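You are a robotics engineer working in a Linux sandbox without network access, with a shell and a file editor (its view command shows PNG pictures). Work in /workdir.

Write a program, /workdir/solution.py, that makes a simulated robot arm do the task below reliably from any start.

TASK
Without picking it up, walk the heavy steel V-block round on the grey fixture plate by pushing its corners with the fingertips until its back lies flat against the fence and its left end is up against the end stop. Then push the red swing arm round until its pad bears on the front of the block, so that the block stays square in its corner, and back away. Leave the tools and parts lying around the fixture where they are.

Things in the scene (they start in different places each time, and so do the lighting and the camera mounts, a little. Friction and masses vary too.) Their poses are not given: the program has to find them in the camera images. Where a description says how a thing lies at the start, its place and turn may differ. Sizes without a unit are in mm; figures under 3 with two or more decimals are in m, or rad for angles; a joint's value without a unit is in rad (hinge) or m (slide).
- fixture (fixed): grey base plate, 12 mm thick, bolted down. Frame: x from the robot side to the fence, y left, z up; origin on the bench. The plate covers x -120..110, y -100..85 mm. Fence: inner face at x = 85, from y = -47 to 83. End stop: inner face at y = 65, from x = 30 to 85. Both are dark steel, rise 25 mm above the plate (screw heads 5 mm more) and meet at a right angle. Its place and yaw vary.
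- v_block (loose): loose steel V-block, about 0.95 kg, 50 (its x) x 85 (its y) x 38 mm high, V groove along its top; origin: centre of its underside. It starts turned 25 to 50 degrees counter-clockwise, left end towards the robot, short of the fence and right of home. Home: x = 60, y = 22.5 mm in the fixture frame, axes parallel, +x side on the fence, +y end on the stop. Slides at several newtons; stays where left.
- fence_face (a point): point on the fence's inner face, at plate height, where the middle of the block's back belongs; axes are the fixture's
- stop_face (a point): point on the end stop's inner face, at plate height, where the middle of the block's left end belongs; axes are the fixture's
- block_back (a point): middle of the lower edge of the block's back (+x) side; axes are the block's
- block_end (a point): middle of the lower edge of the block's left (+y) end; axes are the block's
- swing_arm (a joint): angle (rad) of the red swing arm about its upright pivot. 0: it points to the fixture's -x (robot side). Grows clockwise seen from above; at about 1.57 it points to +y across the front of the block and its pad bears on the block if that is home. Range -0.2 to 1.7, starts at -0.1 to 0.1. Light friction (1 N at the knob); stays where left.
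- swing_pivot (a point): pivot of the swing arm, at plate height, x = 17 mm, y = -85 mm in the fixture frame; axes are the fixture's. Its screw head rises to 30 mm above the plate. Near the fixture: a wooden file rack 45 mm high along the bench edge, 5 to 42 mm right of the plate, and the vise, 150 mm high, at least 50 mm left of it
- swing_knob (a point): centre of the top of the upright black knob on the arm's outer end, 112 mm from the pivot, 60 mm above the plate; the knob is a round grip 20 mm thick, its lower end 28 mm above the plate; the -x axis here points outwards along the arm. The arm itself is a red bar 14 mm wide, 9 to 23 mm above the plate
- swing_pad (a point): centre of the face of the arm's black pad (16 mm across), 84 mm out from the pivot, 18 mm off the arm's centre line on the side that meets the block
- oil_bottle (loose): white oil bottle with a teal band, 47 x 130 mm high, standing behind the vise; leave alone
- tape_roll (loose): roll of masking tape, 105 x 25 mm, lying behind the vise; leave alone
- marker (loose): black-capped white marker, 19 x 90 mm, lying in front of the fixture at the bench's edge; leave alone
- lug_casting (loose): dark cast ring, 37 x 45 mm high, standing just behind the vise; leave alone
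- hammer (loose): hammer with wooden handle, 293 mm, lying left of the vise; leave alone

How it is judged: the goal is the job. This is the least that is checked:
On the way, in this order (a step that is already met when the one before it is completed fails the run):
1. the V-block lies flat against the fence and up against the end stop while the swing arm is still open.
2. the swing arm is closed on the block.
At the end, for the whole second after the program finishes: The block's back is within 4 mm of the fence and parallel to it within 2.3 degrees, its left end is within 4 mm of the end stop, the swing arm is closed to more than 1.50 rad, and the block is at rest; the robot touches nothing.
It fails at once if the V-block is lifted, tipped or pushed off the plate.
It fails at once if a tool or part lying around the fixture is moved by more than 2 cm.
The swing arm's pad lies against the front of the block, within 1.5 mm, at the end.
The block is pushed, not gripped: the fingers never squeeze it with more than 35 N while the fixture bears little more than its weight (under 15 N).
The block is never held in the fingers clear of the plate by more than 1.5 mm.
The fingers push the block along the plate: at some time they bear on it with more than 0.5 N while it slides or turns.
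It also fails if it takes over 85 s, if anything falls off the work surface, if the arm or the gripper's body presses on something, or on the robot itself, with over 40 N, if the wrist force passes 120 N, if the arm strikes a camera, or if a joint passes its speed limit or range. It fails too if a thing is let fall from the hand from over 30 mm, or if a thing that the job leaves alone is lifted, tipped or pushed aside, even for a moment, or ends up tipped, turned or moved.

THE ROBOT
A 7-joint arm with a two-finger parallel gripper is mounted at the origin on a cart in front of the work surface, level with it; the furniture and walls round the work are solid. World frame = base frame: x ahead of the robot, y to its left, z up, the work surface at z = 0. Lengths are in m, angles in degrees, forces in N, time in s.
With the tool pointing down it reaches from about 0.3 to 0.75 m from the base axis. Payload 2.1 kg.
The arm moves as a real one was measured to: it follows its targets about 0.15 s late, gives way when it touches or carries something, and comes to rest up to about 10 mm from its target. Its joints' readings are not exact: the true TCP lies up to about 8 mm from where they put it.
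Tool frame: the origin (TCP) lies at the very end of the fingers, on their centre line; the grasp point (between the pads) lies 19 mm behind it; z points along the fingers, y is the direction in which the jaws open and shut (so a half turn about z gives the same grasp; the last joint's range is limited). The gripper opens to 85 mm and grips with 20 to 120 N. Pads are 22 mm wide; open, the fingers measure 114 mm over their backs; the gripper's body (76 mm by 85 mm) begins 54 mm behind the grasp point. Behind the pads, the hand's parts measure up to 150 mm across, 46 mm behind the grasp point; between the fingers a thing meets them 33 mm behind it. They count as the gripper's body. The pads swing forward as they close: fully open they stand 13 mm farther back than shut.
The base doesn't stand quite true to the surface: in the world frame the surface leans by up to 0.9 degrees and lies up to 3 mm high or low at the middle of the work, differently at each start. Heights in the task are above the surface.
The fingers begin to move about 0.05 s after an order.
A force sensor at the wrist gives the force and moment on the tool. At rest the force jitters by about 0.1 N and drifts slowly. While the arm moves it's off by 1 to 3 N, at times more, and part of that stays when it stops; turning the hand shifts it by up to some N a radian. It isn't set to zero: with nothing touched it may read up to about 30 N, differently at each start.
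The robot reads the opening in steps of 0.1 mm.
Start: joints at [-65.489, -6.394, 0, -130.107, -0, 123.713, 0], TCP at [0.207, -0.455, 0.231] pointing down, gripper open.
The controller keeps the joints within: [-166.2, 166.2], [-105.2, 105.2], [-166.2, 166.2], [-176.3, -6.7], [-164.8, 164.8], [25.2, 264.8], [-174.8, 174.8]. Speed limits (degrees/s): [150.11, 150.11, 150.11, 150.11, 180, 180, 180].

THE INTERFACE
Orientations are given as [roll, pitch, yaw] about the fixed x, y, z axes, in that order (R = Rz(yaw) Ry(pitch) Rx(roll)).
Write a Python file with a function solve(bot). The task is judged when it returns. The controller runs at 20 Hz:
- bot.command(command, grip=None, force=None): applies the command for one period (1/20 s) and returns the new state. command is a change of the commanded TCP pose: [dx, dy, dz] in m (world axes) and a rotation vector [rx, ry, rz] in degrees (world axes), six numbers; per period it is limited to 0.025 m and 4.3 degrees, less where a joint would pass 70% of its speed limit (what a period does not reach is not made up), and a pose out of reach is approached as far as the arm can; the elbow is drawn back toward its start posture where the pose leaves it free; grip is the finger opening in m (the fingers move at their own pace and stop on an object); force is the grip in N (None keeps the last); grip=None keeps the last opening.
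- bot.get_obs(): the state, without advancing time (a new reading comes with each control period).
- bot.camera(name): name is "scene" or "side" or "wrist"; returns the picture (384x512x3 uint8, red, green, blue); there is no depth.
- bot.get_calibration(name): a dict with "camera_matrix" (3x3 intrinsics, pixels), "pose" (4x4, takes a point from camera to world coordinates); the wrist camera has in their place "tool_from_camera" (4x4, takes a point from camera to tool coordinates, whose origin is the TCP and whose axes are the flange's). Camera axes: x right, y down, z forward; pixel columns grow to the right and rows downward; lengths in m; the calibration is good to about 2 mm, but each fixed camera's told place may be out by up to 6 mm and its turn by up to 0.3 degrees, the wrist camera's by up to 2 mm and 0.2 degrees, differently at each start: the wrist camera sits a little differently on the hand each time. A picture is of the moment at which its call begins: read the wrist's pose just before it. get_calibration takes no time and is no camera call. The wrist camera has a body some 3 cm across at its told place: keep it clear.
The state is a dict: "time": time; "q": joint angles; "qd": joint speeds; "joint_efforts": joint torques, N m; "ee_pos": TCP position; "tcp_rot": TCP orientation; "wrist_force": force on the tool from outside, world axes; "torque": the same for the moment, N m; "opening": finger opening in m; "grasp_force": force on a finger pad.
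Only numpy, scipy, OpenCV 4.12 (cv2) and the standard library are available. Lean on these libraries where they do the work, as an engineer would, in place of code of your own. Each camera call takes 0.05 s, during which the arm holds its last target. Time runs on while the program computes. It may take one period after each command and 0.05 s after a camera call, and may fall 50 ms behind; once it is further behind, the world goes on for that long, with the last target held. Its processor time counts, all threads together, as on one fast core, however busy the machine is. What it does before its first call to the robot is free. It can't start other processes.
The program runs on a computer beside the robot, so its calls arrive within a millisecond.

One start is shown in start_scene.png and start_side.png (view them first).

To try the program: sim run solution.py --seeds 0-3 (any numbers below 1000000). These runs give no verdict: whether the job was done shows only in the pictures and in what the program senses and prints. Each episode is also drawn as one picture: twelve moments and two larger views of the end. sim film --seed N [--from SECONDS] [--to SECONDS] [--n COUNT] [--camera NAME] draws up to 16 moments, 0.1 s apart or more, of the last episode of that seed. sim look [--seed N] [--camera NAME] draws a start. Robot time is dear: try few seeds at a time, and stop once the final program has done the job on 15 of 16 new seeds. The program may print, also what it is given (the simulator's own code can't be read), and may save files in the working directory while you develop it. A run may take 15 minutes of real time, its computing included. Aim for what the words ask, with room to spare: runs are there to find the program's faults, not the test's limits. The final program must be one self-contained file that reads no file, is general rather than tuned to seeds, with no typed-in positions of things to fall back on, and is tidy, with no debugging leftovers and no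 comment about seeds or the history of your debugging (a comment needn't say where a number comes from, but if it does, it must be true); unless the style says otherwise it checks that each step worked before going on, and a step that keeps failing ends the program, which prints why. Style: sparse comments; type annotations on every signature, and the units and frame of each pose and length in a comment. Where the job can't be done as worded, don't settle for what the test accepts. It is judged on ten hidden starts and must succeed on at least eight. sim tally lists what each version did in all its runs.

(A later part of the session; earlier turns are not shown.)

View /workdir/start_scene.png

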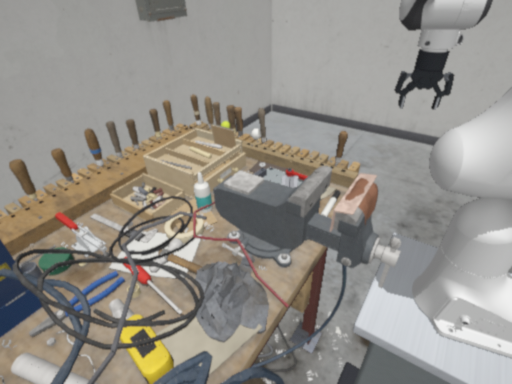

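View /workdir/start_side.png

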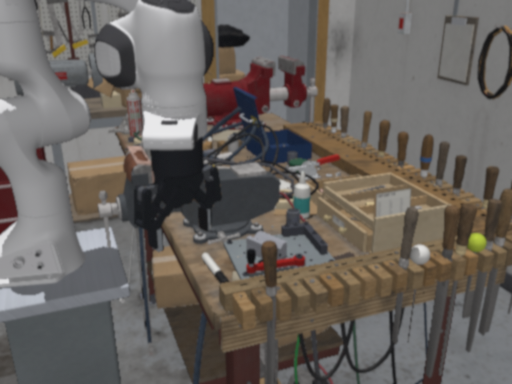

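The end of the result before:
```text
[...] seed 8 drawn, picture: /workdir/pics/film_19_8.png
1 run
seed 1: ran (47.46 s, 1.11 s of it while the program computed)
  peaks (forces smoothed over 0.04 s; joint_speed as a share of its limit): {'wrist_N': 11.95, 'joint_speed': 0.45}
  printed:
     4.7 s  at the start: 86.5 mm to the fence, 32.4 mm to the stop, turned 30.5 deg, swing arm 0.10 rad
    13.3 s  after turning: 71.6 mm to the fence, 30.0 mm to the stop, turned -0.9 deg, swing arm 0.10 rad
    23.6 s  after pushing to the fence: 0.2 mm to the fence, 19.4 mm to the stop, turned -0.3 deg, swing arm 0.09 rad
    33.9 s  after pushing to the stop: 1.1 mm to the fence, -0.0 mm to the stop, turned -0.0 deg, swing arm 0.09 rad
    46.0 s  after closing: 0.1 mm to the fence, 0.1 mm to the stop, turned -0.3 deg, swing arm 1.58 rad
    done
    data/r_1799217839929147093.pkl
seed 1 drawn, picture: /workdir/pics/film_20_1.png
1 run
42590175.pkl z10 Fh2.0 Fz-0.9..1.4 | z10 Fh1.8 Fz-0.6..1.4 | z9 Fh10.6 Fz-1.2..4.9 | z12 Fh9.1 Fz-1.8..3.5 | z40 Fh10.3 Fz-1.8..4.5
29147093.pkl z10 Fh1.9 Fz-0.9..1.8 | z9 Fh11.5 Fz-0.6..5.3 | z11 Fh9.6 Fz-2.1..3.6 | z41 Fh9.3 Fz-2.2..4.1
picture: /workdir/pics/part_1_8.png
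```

View /workdir/pics/part_1_8.png

```bash
cd /workdir; sim film --seed 8 --from 42 --to 52 --n 12 --camera wrist
```

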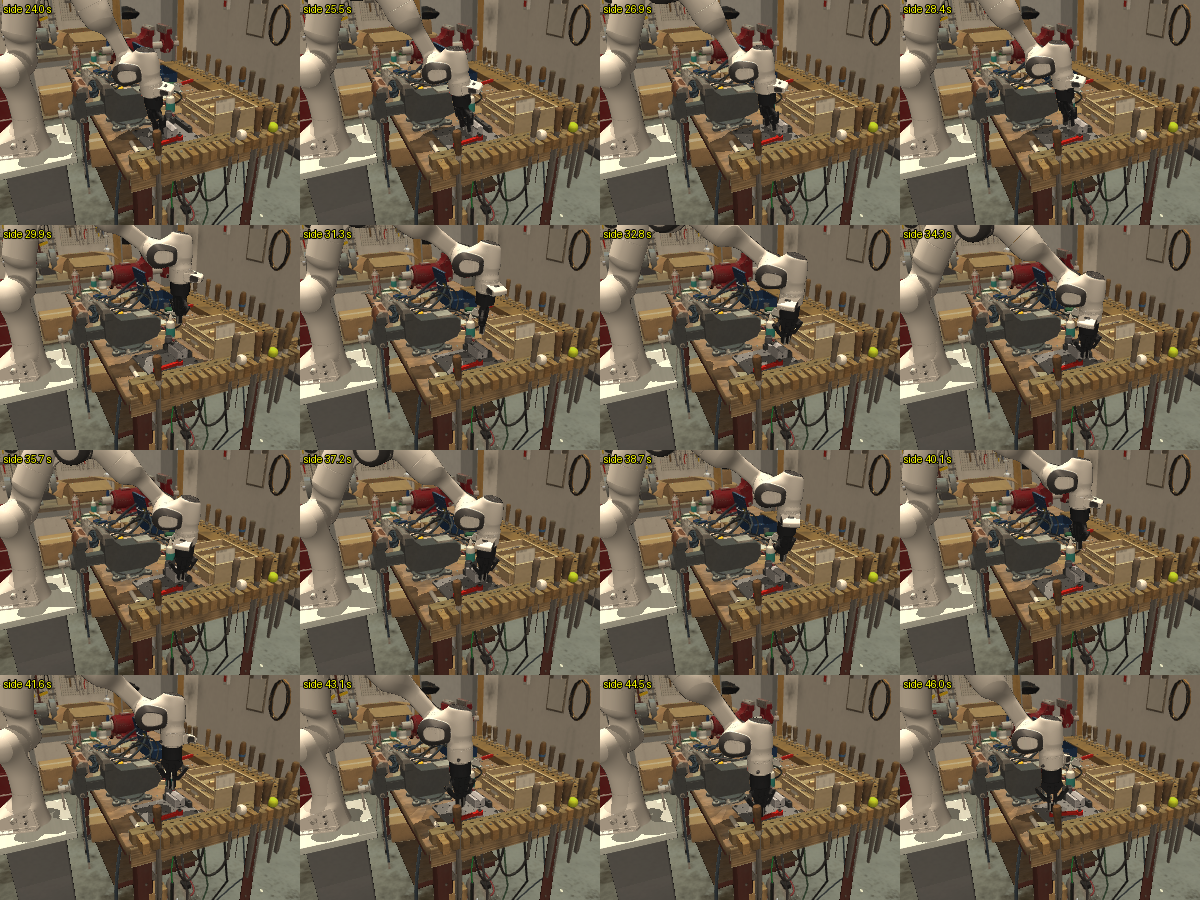

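```text
picture: /workdir/pics/part_2_8.png
```

View /workdir/pics/part_2_8.png

```bash
cd /workdir; cat solution.py
```

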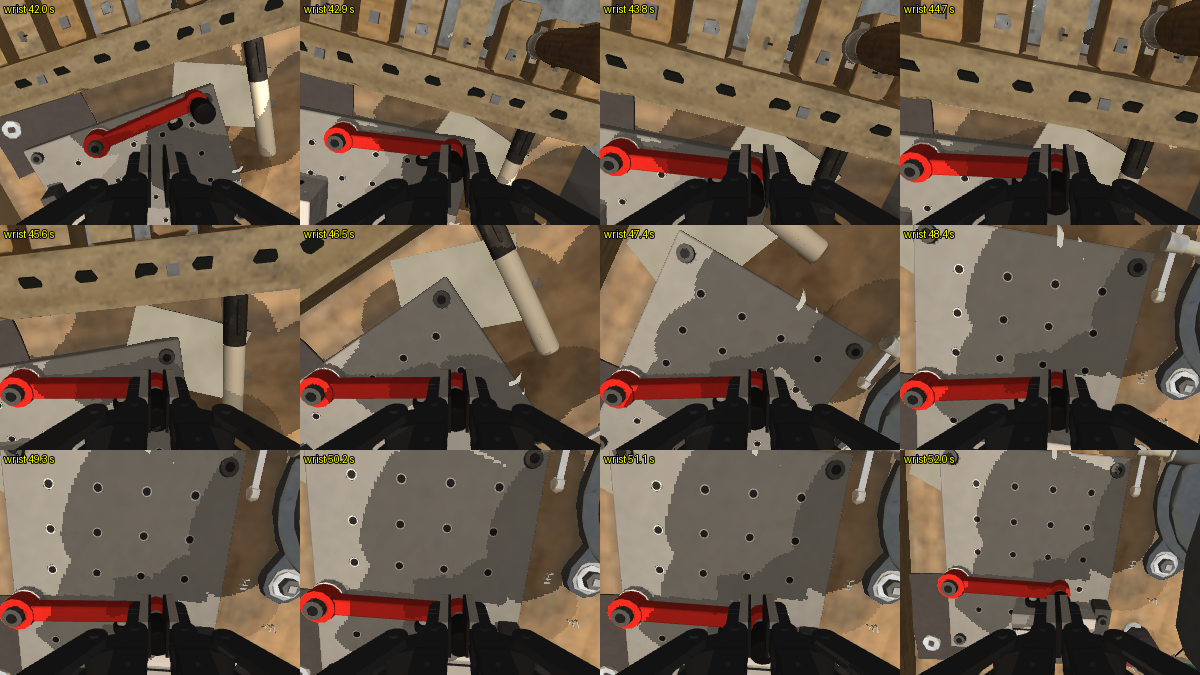

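```text
"""Walk the V-block into the fixture's corner with the fingertips, then close the swing arm.

Lengths are in m, angles in rad, forces in N, times in s. Frames:
  world  the robot's base frame, as its joint readings give it
  plate  the fixture's frame, raised so that z = 0 is the top of the plate
  block  the V-block's frame, origin at the centre of its underside
"""
from __future__ import annotations

from collections import deque
from dataclasses import dataclass, replace
from typing import Any, Callable

import cv2
import numpy as np
from scipy.optimize import least_squares, minimize
from scipy.spatial.transform import Rotation

Array = np.ndarray

# Fixture (m, plate frame)
PLATE_THICKNESS = 0.012
FENCE_X = 0.085
STOP_Y = 0.065
PIVOT = np.array([0.017, -0.085])
HOLES = np.array([[-0.085 + 0.035 * i, -0.064 + 0.038 * j, 0.0] for i in range(5) for j in range(4)])

# Swing arm (m; heights above the plate)
BAR_BOTTOM, BAR_TOP = 0.009, 0.023
BAR_HALF_WIDTH = 0.007
KNOB_REACH = 0.112
KNOB_RADIUS = 0.010

# V-block (m, block frame)
HALF_X, HALF_Y, BLOCK_TOP = 0.025, 0.0425, 0.038
GROOVE_HALF_WIDTH, GROOVE_FLOOR = 0.014, 0.025
TURN_RADIUS = 0.030  # pushed at a corner, it turns about a point this far beyond its centre
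HOME = np.array([FENCE_X - HALF_X, STOP_Y - HALF_Y])  # plate frame

# Fingers (m; heights above the plate)
PAD_HALF_WIDTH = 0.011
PUSH_HEIGHT = 0.015  # low, so that the block slides rather than tips
KNOB_HEIGHT = 0.044  # on the knob, and above the file rack
TRAVEL_HEIGHT = 0.085
LOOK_HEIGHT = 0.14
SURVEY_HEIGHT = 0.23  # world; above the vise and the file handles
STANDOFF = 0.012
LEAN = 0.14  # rad; the tips lead, so that they touch before the rest of the fingers
PUSH_SPEED = 0.025  # m/s

# Forces (N)
LANDING_FORCE = 7.0
JAM_FORCE = 13.0
SEAT_FORCE = 5.5  # on top of the sliding force
COLLISION_FORCE = 22.0

# Acceptance
GAP_TOLERANCE = 0.0012  # m
SQUARE_TOLERANCE = 0.017  # rad
CLOSED_ANGLE = 1.54  # rad
LAST_BLOCK_PUSH, LAST_KNOB_PUSH = 58.0, 70.0  # s; a push begun later would not end in time

# Robot arm
DT = 0.05  # s
LINKS = [(0, 0.333, 0), (0, 0, -1), (0, 0.316, 1), (0.0825, 0, 1), (-0.0825, 0.384, -1),
         (0, 0, 1), (0.088, 0, 1)]  # modified DH: a (m), d (m), twist (quarter turns)
TOOL_LENGTH = 0.173  # m, flange to TCP
FLANGE_STIFFNESS = np.repeat([600.0, 15.0], 3)  # N/m and N m/rad, world
JOINT_STIFFNESS = np.array([40.0, 30, 50, 25, 35, 25, 10])  # N m/rad
JOINT_FRICTION = np.array([0.3, 0.65, 0.25, 0.6, 0.8, 0.75, 0.3])  # N m
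ERROR_LIMIT = np.repeat([0.004, 0.015], 3)  # m and rad, world
TRIM_LIMIT = np.repeat([0.025, 0.06], 3)  # m and rad, world
STEP_LIMIT = np.repeat([0.014, 0.07], 3)  # m and rad per period, world


class Failure(Exception):
    """A step that could not be done."""


def transform(rotation: Rotation, position: Array) -> Array:
    """4x4 pose; position in m, in the parent frame."""
    pose = np.eye(4)
    pose[:3, :3], pose[:3, 3] = rotation.as_matrix(), position
    return pose


def apply(pose: Array, points: Array) -> Array:
    """Points (m) taken from the pose's own frame to its parent frame."""
    return np.einsum("ij,...j->...i", pose[:3, :3], points) + pose[:3, 3]


def difference(a: Array, b: Array) -> Array:
    """Shift (m) and rotation vector (rad), in the poses' parent frame, that take pose b to pose a."""
    return np.r_[a[:3, 3] - b[:3, 3], Rotation.from_matrix(a[:3, :3] @ b[:3, :3].T).as_rotvec()]


def shifted(pose: Array, change: Array) -> Array:
    """The pose after a shift (m) and a rotation vector (rad) in its parent frame."""
    rotation = Rotation.from_rotvec(change[3:]) * Rotation.from_matrix(pose[:3, :3])
    return transform(rotation, pose[:3, 3] + change[:3])


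def blend(a: Array, b: Array, share: float) -> Array:
    """The pose `share` of the way from a to b (4x4, m, same parent frame)."""
    return shifted(a, share * difference(b, a))


def ease(share: float) -> float:
    return share * share * (3 - 2 * share)


def heading(angle: float) -> Array:
    """Level unit vector at `angle` rad from the x axis."""
    return np.array([np.cos(angle), np.sin(angle)])


def on_block(block: Array, points: Array) -> Array:
    """Block-frame points (m) in the plate frame, for block poses [..., (x m, y m, yaw rad)]."""
    x, y, yaw = (block[..., i, None] for i in range(3))
    c, s = np.cos(yaw), np.sin(yaw)
    px, py, pz = points.T
    return np.stack(np.broadcast_arrays(x + c * px - s * py, y + s * px + c * py, pz), -1)


def sample(image: Array, pixels: Array) -> Array:
    """Bilinear samples at pixels[..., (column, row)]; zero outside the image."""
    grid = pixels.astype(np.float32).reshape(-1, pixels.shape[-2], 2)
    values = cv2.remap(image, grid, None, cv2.INTER_LINEAR)
    return values.reshape(pixels.shape[:-1] + image.shape[2:])


@dataclass
class View:
    image: Array
    intrinsics: Array  # 3x3, pixels
    pose: Array  # 4x4 camera pose (m), in the frame that the view's points are given in

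    def within(self, frame: Array) -> View:
        """The same view for points (m) given in `frame`, a 4x4 pose in the present frame."""
        return View(self.image, self.intrinsics, np.linalg.inv(frame) @ self.pose)

    def project(self, points: Array) -> Array:
        """Pixels of points (m, the view's frame)."""
        matrix = self.intrinsics @ np.linalg.inv(self.pose)[:3]
        flat = cv2.transform(np.ascontiguousarray(points, float).reshape(-1, 1, 3), matrix)[:, 0]
        return (flat[:, :2] / flat[:, 2:]).reshape(points.shape[:-1] + (2,))

    def on_plane(self, pixels: Array, height: float) -> Array:
        """Where the pixels' rays meet the plane z = height (m, the view's frame)."""
        rays = np.c_[pixels, np.ones(len(pixels))]
        rays = np.einsum("ij,nj->ni", self.pose[:3, :3] @ np.linalg.inv(self.intrinsics), rays)
        return self.pose[:3, 3] + rays * ((height - self.pose[2, 3]) / rays[:, 2:])

    def red(self) -> Array:
        r, g, b = cv2.split(self.image.astype(np.float32))
        return ((r > 45) & (r > 2.2 * g) & (r > 2.2 * b)).astype(np.uint8)

    def log_colour(self) -> Array:
        """Log colour, in which contrast is much the same in light and in shadow."""
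        return np.log(self.image.astype(np.float32) + 10)


def find_red_bars(view: View) -> list[tuple[Array, float]]:
    """Red bars in reach ahead of the robot, likeliest first: middle (m) and yaw (rad), world."""
    count, labels = cv2.connectedComponents(cv2.dilate(view.red(), np.ones((5, 21), np.uint8)))
    rows, columns = np.nonzero(view.red())
    points = view.on_plane(np.c_[columns, rows], PLATE_THICKNESS + BAR_TOP)[:, :2]
    bars = []
    for label in range(1, count):
        blob = points[labels[rows, columns] == label]
        if len(blob) < 40:
            continue
        centre = blob.mean(0)
        axis = np.linalg.eigh(np.cov(blob.T))[1][:, 1]
        axis *= np.sign(axis @ centre)
        along = (blob - centre) @ axis
        if centre[0] > 0.2 and 0.3 < np.linalg.norm(centre) < 0.75 and 0.06 < np.ptp(along) < 0.2:
            middle = centre + axis * (along.max() + along.min()) / 2
            bars.append((abs(np.ptp(along) - 0.135), middle, float(np.arctan2(axis[1], axis[0]))))
    return [(middle, yaw) for _, middle, yaw in sorted(bars, key=lambda bar: bar[0])]


def guess_plate(view: View) -> Array | None:
    """Rough plate pose (4x4, m, world) from the swing arm: its hub is a red ring round a screw."""
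    contours, tree = cv2.findContours(view.red(), cv2.RETR_CCOMP, cv2.CHAIN_APPROX_NONE)
    height = PLATE_THICKNESS + BAR_TOP  # m, world
    for i in sorted(range(len(contours)), key=lambda i: -cv2.contourArea(contours[i])):
        parent = tree[0, i, 3]
        if parent < 0:
            continue
        screw = view.on_plane(contours[i][:, 0], height)[:, :2]
        hub = screw.mean(0)
        outline = view.on_plane(contours[parent][:, 0], height)[:, :2] - hub
        bar = outline[np.abs(np.linalg.norm(outline, axis=1) - 0.06) < 0.03]
        if 0.005 < np.linalg.norm(screw - hub, axis=1).mean() < 0.012 and len(bar) > 20:
            turn = Rotation.from_euler("z", np.arctan2(-bar[:, 1].mean(), -bar[:, 0].mean()))
            return transform(turn, np.r_[hub, PLATE_THICKNESS] - turn.apply([*PIVOT, 0]))
    return None


def find_holes(view: View) -> Array:
    """Pixels of small dark round spots on the plate, for a view in the (rough) plate frame."""
    step = 0.0005  # m per cell, plate frame
    x, y = np.meshgrid(np.arange(-0.12, 0.09, step), np.arange(-0.10, 0.09, step), indexing="ij")
    pixels = view.project(np.stack([x, y, np.zeros_like(x)], -1))
    flat = sample(view.log_colour().mean(2), pixels)
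    core = cv2.GaussianBlur(flat, (0, 0), 1.5)
    ring = np.zeros((17, 17), np.uint8)
    cv2.circle(ring, (8, 8), 8, 1)
    surround = cv2.erode(core, ring)
    depth = surround - core
    spots = []
    for i, j in np.argwhere((depth > 0.15) & (depth == cv2.dilate(depth, np.ones((15, 15))))):
        if 8 <= i < flat.shape[0] - 8 and 8 <= j < flat.shape[1] - 8:
            window = np.s_[i - 7:i + 8, j - 7:j + 8]
            weight = np.clip((surround[i, j] - flat[window]) / depth[i, j] - 0.3, 0, 0.4)
            spots.append(np.average(pixels[window].reshape(-1, 2), 0, weight.ravel()))
    return np.reshape(spots, (-1, 2))


def fit_plate(view: View, guess: Array) -> Array | None:
    """Plate pose (4x4, m, world) that puts its hole grid on the holes seen, starting from `guess`."""
    local = view.within(guess)
    pixels = find_holes(local)
    if len(pixels) < 6:
        return None
    spots = local.on_plane(pixels, 0.0)[:, :2]
    shifts = np.arange(-0.010, 0.0101, 0.002)  # m, plate frame
    best = (-1.0, np.zeros((len(HOLES), len(spots))))
    for yaw in np.arange(-0.16, 0.161, 0.02):
        grid = on_block(np.r_[PIVOT, yaw], HOLES - [*PIVOT, 0])[:, :2]
        gap = grid[:, None] - spots
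        distance = np.hypot(gap[..., 0] + shifts[:, None, None, None], gap[..., 1] + shifts[:, None, None])
        votes = np.exp(-(distance.min(3) / 0.003) ** 2).sum(2)
        if votes.max() > best[0]:
            best = (votes.max(), distance[np.unravel_index(votes.argmax(), votes.shape)])
    matched = best[1].min(1) < 0.004
    if matched.sum() < 6:
        return None
    holes, seen = HOLES[matched], pixels[best[1].argmin(1)[matched]]

    def pose(p: Array) -> Array:
        return guess @ transform(Rotation.from_rotvec(p[3:]), p[:3])

    def residual(p: Array) -> Array:
        error = (view.project(apply(pose(p), holes)) - seen).ravel() / 0.3
        return np.r_[error, p[2] / 0.006, p[3:5] / 0.012]

    fit = least_squares(residual, np.zeros(6), x_scale=0.01)
    fit = least_squares(residual, fit.x, x_scale=0.01, loss="cauchy")
    good = np.linalg.norm(fit.fun[:-3].reshape(-1, 2), axis=1) < 3
    return pose(fit.x) if good.sum() >= 6 else None


def block_edges(camera: Array, count: int) -> tuple[Array, Array]:
    """Points (m) and unit directions along the block's edges seen from `camera` (m), block frame."""
    profile = [(-HALF_X, BLOCK_TOP), (-GROOVE_HALF_WIDTH, BLOCK_TOP), (0.0, GROOVE_FLOOR),
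               (GROOVE_HALF_WIDTH, BLOCK_TOP), (HALF_X, BLOCK_TOP)]
    edges = [((x, -HALF_Y, z), (x, HALF_Y, z), count) for x, z in profile if x]
    for y in (-HALF_Y, HALF_Y):
        edges += [((a[0], y, a[1]), (b[0], y, b[1]), count // 3) for a, b in zip(profile, profile[1:])]
    for side in (-1, 1):
        if side * camera[0] > HALF_X + 0.015:
            edges.append(((side * HALF_X, -HALF_Y, 0), (side * HALF_X, HALF_Y, 0), count // 2))
        if side * camera[1] > HALF_Y + 0.015:
            edges.append(((-HALF_X, side * HALF_Y, 0), (HALF_X, side * HALF_Y, 0), count // 2))
    points, directions = [], []
    for start, end, n in edges:
        span = np.subtract(end, start)
        points.append(start + np.outer((np.arange(n) + 0.5) / n, span))
        directions.append(np.tile(span / np.linalg.norm(span), (n, 1)))
    return np.vstack(points), np.vstack(directions)


class BlockMatcher:
    """Scores block poses (x m, y m, yaw rad; plate frame) against a view in the plate frame."""

    def __init__(self, view: View, blur: float) -> None:
        self.view = view
        self.offset = 1.5 + 1.5 * blur  # pixels
        colour = cv2.GaussianBlur(view.log_colour(), (0, 0), blur)
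        self.grey = colour.mean(2)
        gx, gy = (cv2.Sobel(colour, cv2.CV_32F, d, 1 - d) * blur / 8 for d in (1, 0))
        xx, xy, yy = (gx * gx).mean(2), (gx * gy).mean(2), (gy * gy).mean(2)
        size = np.sqrt(xx + yy) + 1e-6
        # Doubled-angle gradient, saturated so that shadow edges cannot outweigh faint true ones.
        self.field = np.dstack([xx - yy, 2 * xy]) / (size * (size + 0.025))[..., None]

    def score(self, blocks: Array, edges: tuple[Array, Array]) -> Array:
        points, directions = edges
        pixels = self.view.project(on_block(blocks, points))
        tangent = self.view.project(on_block(blocks, points + 0.001 * directions)) - pixels
        tx, ty = tangent[..., 0], tangent[..., 1]
        field = sample(self.field, pixels)
        across = (field[..., 0] * (ty * ty - tx * tx) - field[..., 1] * 2 * tx * ty) / (tx * tx + ty * ty)
        return across.mean(-1) + 0.4 * self.groove(blocks)

    def groove(self, blocks: Array) -> Array:
        """Share of the groove's floor that shows as a dark line."""
        floor = np.linspace([0, -HALF_Y + 0.003, GROOVE_FLOOR], [0, HALF_Y - 0.003, GROOVE_FLOOR], 12)
        left, middle, right = (sample(self.grey, self.view.project(on_block(blocks, floor + [dx, 0, 0])))
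                               for dx in (-0.003, 0.0, 0.003))
        return np.tanh((np.minimum(left, right) - middle).clip(0) / 0.3).mean(-1)


def fit_block(view: View, guess: Array, spread: Array) -> tuple[Array, float]:
    """Block pose (x m, y m, yaw rad; plate frame) within guess +- spread, and its match score."""
    def edges_for(block: Array, count: int) -> tuple[Array, Array]:
        camera = Rotation.from_euler("z", -block[2]).apply(view.pose[:3, 3] - [*block[:2], 0])
        return block_edges(camera, count)

    steps = np.array([0.002, 0.002, 0.04])  # m, m, rad
    axes = [np.arange(g - s, g + s + 1e-9, d) for g, s, d in zip(guess, spread, steps)]
    grid = np.stack(np.meshgrid(*axes), -1).reshape(-1, 3)
    coarse, fine = BlockMatcher(view, 1.4), BlockMatcher(view, 0.8)
    lines = np.concatenate([coarse.groove(part) for part in np.array_split(grid, len(grid) // 2000 + 1)])
    grid = grid[np.argsort(-lines)[:1200]]
    ranked = grid[np.argsort(-coarse.score(grid, edges_for(guess, 9)))]
    fits = []
    for _ in range(4):
        block = ranked[0]
        edges = edges_for(block, 24)
        for matcher, size in ((coarse, 0.5), (fine, 0.2)):
            fit = minimize(lambda p: -matcher.score(p * steps, edges), block / steps, method="Nelder-Mead",
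                           options={"initial_simplex": block / steps + size * np.eye(4, 3, -1),
< truncated lines 326-412 >
...d = np.linalg.norm(force[:2])
        if self.pushing and load > 2.5 and abs(miss[2]) < ERROR_LIMIT[2]:
            # Under load the height follows the force, so that the pads bear down rather than lift.
            error[2] = np.clip(0.004 * (force[2] - 0.25 * load), -0.012, 0.012)
        self.trim = np.clip(self.trim + 0.08 * error, -TRIM_LIMIT, TRIM_LIMIT)
        target = shifted(goal, self.trim + self.friction_lead(motion + 0.12 * error))
        change = np.clip(difference(target, self.sent), -STEP_LIMIT, STEP_LIMIT)
        self.sent = shifted(self.sent, change)
        self.state = self.bot.command(np.r_[change[:3], np.degrees(change[3:])], grip=self.opening, force=20)
        self.forces.append(np.array(self.state["wrist_force"]))

    def follow(self, path: Callable[[float], Array], duration: float, limit: float) -> bool:
        """Follow path(0..1) (4x4, m, world) for `duration` s; False if stopped by `limit` N."""
        count = max(2, round(duration / DT))
        for i in range(count):
            self.step(path((i + 1) / count))
            if np.linalg.norm(self.force()) > limit:
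                return False
        return True

    def move(self, goal: Array, speed: float, limit: float) -> bool:
        """Eased straight move to `goal` (4x4, m, world) at `speed` m/s; False if stopped by `limit` N."""
        start = self.goal
        change = difference(goal, start)
        duration = 0.25 + max(np.linalg.norm(change[:3]) / speed, np.linalg.norm(change[3:]) / 0.9)
        return self.follow(lambda share: blend(start, goal, ease(share)), duration, limit)

    def hold(self, duration: float, limit: float = np.inf) -> bool:
        return self.follow(lambda share: self.goal, duration, limit)

    def photo(self) -> View:
        """Wrist picture, posed in the world frame."""
        calibration = self.bot.get_calibration("wrist")
        self.state = self.bot.get_obs()
        pose = self.measured() @ calibration["tool_from_camera"]
        return View(self.bot.camera("wrist"), np.array(calibration["camera_matrix"]), pose)


@dataclass(frozen=True)
class Tip:
    """Fingertip target in the plate frame."""
    xy: Array  # m
    z: float  # m
    yaw: float  # rad, of the tool's x axis; the jaws open across it
    lean: float = 0.0  # rad, positive when the tips lead along the tool's x axis
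    opening: float = 0.0  # m

    def moved(self, shift: Array) -> Tip:
        """The target after a level shift (m, plate frame)."""
        return replace(self, xy=self.xy + shift)

    def pose(self) -> Array:
        """TCP pose (4x4, m, plate frame), allowing for the pads swinging back as they open."""
        rotation = Rotation.from_euler("xyz", [np.pi, -self.lean, self.yaw])
        setback = 0.013 * (self.opening / 0.085) ** 2
        return transform(rotation, np.r_[self.xy, self.z] + rotation.apply([0, 0, setback]))


def turned(block: Array, corner: Array, angle: float) -> Array:
    """Block pose (m, m, rad; plate frame) once turned `angle` rad by a push at `corner` (m, block frame)."""
    arm = np.sign(corner[1]) * TURN_RADIUS
    yaw = block[2] + angle
    return np.r_[block[:2] + arm * (heading(yaw + np.pi / 2) - heading(block[2] + np.pi / 2)), yaw]


def gaps(block: Array) -> Array:
    """Distance (m, plate frame) of the block's back from the fence and of its left end from the stop."""
    return HOME - block[:2]


def on_fence(block: Array, slack: float = 1.0) -> bool:
    """Whether the block (m, m, rad; plate frame) lies on the fence, within `slack` tolerances."""
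    return abs(gaps(block)[0]) < slack * GAP_TOLERANCE and abs(block[2]) < slack * SQUARE_TOLERANCE


def at_home(block: Array, slack: float = 1.0) -> bool:
    """Whether the block (m, m, rad; plate frame) lies on fence and stop, within `slack` tolerances."""
    return on_fence(block, slack) and abs(gaps(block)[1]) < slack * GAP_TOLERANCE


class Job:
    """Looks, pushes and looks again until the block is seated and the swing arm closed."""

    def __init__(self, bot: Any) -> None:
        self.bot = bot
        self.arm = Arm(bot)
        self.plate = np.eye(4)  # m, world
        self.block = np.zeros(3)  # x m, y m, yaw rad; plate frame
        self.swing = 0.0  # rad

    def world(self, tip: Tip) -> Array:
        """TCP pose (4x4, m, world) for a fingertip target."""
        return self.plate @ tip.pose()

    def travel(self, pose: Array, speed: float = 0.14) -> None:
        """Free move to `pose` (4x4, m, world) at `speed` m/s."""
        if not self.arm.move(pose, speed, COLLISION_FORCE):
            self.arm.move(self.arm.past[0], speed, np.inf)
            raise Failure("the hand met something on a free move")

    def report(self, step: str) -> None:
        fence, stop = gaps(self.block) * 1000
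        print(f"{self.arm.state['time']:4.1f} s  {step}: {fence:.1f} mm to the fence, {stop:.1f} mm to the stop, "
              f"turned {np.degrees(self.block[2]):.1f} deg, swing arm {self.swing:.2f} rad")

    def find_fixture(self) -> None:
        """Spot the red arm from the side camera, then measure the fixture from above it."""
        calibration = self.bot.get_calibration("side")
        side = View(self.bot.camera("side"), np.array(calibration["camera_matrix"]), np.array(calibration["pose"]))
        # The block is sought all over the open part of the plate (m, m, rad; plate frame).
        centre, spread = np.array([-0.01, -0.005, 0.65]), np.array([0.06, 0.04, 0.32])
        for middle, yaw in find_red_bars(side)[:2]:
            for ahead, left in ((0.04, 0.05), (0.07, 0.02), (0.02, 0.0)):  # m, along and across the bar
                above = middle + ahead * heading(yaw) + left * heading(yaw + np.pi / 2)
                self.travel(transform(Rotation.from_euler("xyz", [np.pi, 0, yaw]), np.r_[above, SURVEY_HEIGHT]), 0.2)
                self.arm.hold(0.4)
                view = self.arm.photo()
                guess = guess_plate(view)
                if guess is not None and self.measure(view, guess, centre, spread):
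                    return
        raise Failure("the fixture and the block could not be found")

    def measure(self, view: View, plate: Array, block: Array, spread: Array) -> bool:
        """Update from a view, given guesses of plate (4x4, m, world) and block (m, m, rad; plate frame)."""
        fitted = fit_plate(view, plate)
        if fitted is None:
            return False
        local = view.within(fitted)
        block, score = fit_block(local, block, spread)
        swing = fit_swing(local)
        if score < 0.5 or swing is None:
            return False
        self.plate, self.block, self.swing = fitted, block, swing
        return True

    def look(self, step: str) -> None:
        """Measure plate, block and swing arm from above, searching round the block's expected pose."""
        self.arm.opening = 0.0
        x = min(self.block[0] + 0.06, 0.06)  # m, plate frame; the camera trails the fingertips
        # Viewpoint shift and search half-width (m, plate frame) for each try.
        for shift, spread in (((0, 0, 0), 0.02), ((-0.01, -0.03, 0.03), 0.05), ((0, 0.03, 0.05), 0.05)):
            self.travel(self.world(Tip(np.array([x + shift[0], shift[1]]), LOOK_HEIGHT + shift[2], 0.0)))
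            self.arm.hold(0.4)
            if self.measure(self.arm.photo(), self.plate, self.block, np.array([spread, spread, 14 * spread])):
                self.report(step)
                return
        raise Failure(f"lost sight of the block or the fixture ({step})")

    def land(self, tip: Tip) -> bool:
        """Lower the fingers to `tip`; if they come down on something, raise them and return False."""
        above = self.world(replace(tip, z=TRAVEL_HEIGHT))
        self.arm.opening = tip.opening
        self.travel(above)
        self.arm.hold(0.25)
        self.arm.tare()
        if self.arm.move(self.world(tip), 0.07, LANDING_FORCE) and self.arm.hold(0.25, LANDING_FORCE):
            self.arm.tare()
            self.arm.pushing = True
            return True
        print("the fingers came down on something")
        self.arm.move(above, 0.1, np.inf)
        return False

    def withdraw(self, tip: Tip, direction: Array, trim: Array) -> None:
        """Back off against the push `direction` (plate frame), restoring `trim` (m, rad; world), then rise."""
        tcp = apply(np.linalg.inv(self.plate), self.arm.state["ee_pos"])[:2]  # m, plate frame
        clear = tip.moved(tcp - tip.pose()[:2, 3] - STANDOFF * direction)
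        self.arm.goal = shifted(self.arm.goal, self.arm.trim - trim)
        self.arm.trim = trim
        self.arm.move(self.world(clear), 0.05, np.inf)
        self.arm.hold(0.15)
        self.arm.pushing = False
        self.travel(self.world(replace(clear.moved(-0.004 * direction), z=TRAVEL_HEIGHT)), 0.1)

    def press(self, tip: Tip, direction: Array, distance: float) -> None:
        """Push from `tip` along `direction` (plate frame) into a seat expected `distance` m away."""
        def slide(start: float, end: float, speed: float, limit: float) -> bool:
            return self.arm.follow(lambda share: self.world(tip.moved((start + share * (end - start)) * direction)),
                                   (end - start) / speed, limit)

        near = distance - 0.003  # m
        if slide(0.0, near, PUSH_SPEED, JAM_FORCE):
            slide(near, near + 0.035, 0.7 * PUSH_SPEED, np.linalg.norm(self.arm.force()) + SEAT_FORCE)

    def turn_block(self) -> None:
        """Push one corner so that the block turns towards square."""
        block = self.block
        angle = -block[2] / np.ceil(abs(block[2]) / 0.6)  # rad, in equal steps
        corner = np.array([-HALF_X - PAD_HALF_WIDTH, -np.sign(angle) * 0.031, 0.0])  # m, block frame
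        # Front pushes walk the block left; use the opposite corner if that would take it near the stop.
        behind = on_block(block, -corner[None])[0]
        if turned(block, corner, -block[2])[1] > 0.006 and angle < 0 and behind[0] < FENCE_X - 0.035:
            corner, angle = -corner, -block[2] / 2
        side = -np.sign(corner[0])

        def tip_at(share: float) -> Tip:
            pose = turned(block, corner, share * angle)
            return Tip(on_block(pose, corner[None])[0, :2], PUSH_HEIGHT, pose[2] + 0.08 * np.sign(angle), side * LEAN)

        if not self.land(tip_at(0).moved(-STANDOFF * side * heading(block[2]))):
            return
        trim = self.arm.trim
        self.arm.move(self.world(tip_at(0)), 0.035, JAM_FORCE)
        duration = np.linalg.norm(tip_at(1).xy - tip_at(0).xy) / PUSH_SPEED
        if self.arm.follow(lambda share: self.world(tip_at(share)), duration, JAM_FORCE):
            self.arm.hold(0.3, JAM_FORCE)
        self.block = turned(block, corner, angle)
        self.withdraw(tip_at(1), side * heading(self.block[2]), trim)

    def push_to_fence(self) -> None:
        """Push both front corners, one with each finger, until the back lies on the fence."""
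        x, y, yaw = self.block  # m, m, rad; plate frame
        opening = 0.05  # m
        distance = max(gaps(self.block)[0], 0.0)  # m
        # Steer for the middle of the fence, well clear of the stop.
        direction = heading(np.clip((0.005 - y) / (distance + 1e-6), -0.15, 0.15) if distance > 0.01 else 0.0)
        front = x - HALF_X - PAD_HALF_WIDTH - 0.033 * abs(np.sin(yaw)) - STANDOFF
        tip = Tip(np.array([front, min(y - HALF_X * np.sin(yaw), HOME[1] - 0.004)]), PUSH_HEIGHT, 0.0, LEAN, opening)
        if not self.land(tip):
            return
        trim = self.arm.trim
        self.press(tip, direction, (HOME[0] - HALF_X - PAD_HALF_WIDTH - front) / direction[0])
        self.block = np.array([HOME[0], y + distance * direction[1], 0.0])
        self.withdraw(tip, heading(0.0), trim)

    def push_to_stop(self) -> None:
        """Slide the block along the fence by its right end."""
        x, y, _ = self.block  # m, plate frame
        start = np.array([x - 0.005, y - HALF_Y - PAD_HALF_WIDTH - STANDOFF])
        # Turned this way the hand carries its camera over the block rather than over the file handles.
        tip = Tip(start, PUSH_HEIGHT, -np.pi / 2, -LEAN, 0.01)
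        if not self.land(tip):
            return
        trim = self.arm.trim
        self.press(tip, heading(np.pi / 2 - 0.06), gaps(self.block)[1] + STANDOFF)
        self.block = np.r_[HOME, 0.0]
        self.withdraw(tip, heading(np.pi / 2), trim)

    def push_swing_arm(self) -> None:
        """Push the knob round its arc, then on until the pad bears on the block."""
        def tip_at(angle: float) -> Tip:
            knob = PIVOT + KNOB_REACH * heading(np.pi - angle)  # m, plate frame
            yaw = np.pi / 2 - angle
            return Tip(knob - (KNOB_RADIUS + PAD_HALF_WIDTH) * heading(yaw), KNOB_HEIGHT, yaw, 0.0, 0.008)

        start = self.swing - STANDOFF / KNOB_REACH
        end = max(start, 1.48)  # rad; from here the push runs straight at the fence
        if not self.land(tip_at(start)):
            return
        trim = self.arm.trim
        duration = 0.3 + (end - start) * KNOB_REACH / 0.04
        if self.arm.follow(lambda share: self.world(tip_at(start + ease(share) * (end - start))), duration, JAM_FORCE):
            self.press(tip_at(end), heading(0.0), (np.pi / 2 - end) * KNOB_REACH)
        tool_x = self.plate[:3, :3].T @ self.arm.measured()[:3, 0]
        yaw = float(np.arctan2(tool_x[1], tool_x[0]))
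        self.withdraw(tip_at(np.pi / 2 - yaw), heading(yaw), trim)

    def seat_block(self) -> None:
        for _ in range(9):
            if at_home(self.block):
                return
            if self.arm.state["time"] > LAST_BLOCK_PUSH:
                break
            if abs(self.block[2]) > 0.16:
                self.turn_block()
                self.look("after turning")
            elif not on_fence(self.block, 1.0 if gaps(self.block)[1] < 0.003 else 2.0):
                self.push_to_fence()
                self.look("after pushing to the fence")
            else:
                self.push_to_stop()
                self.look("after pushing to the stop")
        if not at_home(self.block, 1.7):
            raise Failure("the block would not go into its corner")

    def close_swing_arm(self) -> None:
        for _ in range(3):
            self.push_swing_arm()
            self.look("after closing")
            if not at_home(self.block, 1.7):
                raise Failure("the block left its corner as the swing arm closed")
            if self.swing > CLOSED_ANGLE:
                return
            if self.arm.state["time"] > LAST_KNOB_PUSH:
                break
        raise Failure("the swing arm would not close")


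def solve(bot: Any) -> None:
    cv2.setNumThreads(1)
    job = Job(bot)
    try:
        job.find_fixture()
        job.look("at the start")
        job.seat_block()
        job.close_swing_arm()
        print("done")
    except Failure as failure:
        print(f"stopped: {failure}")
```

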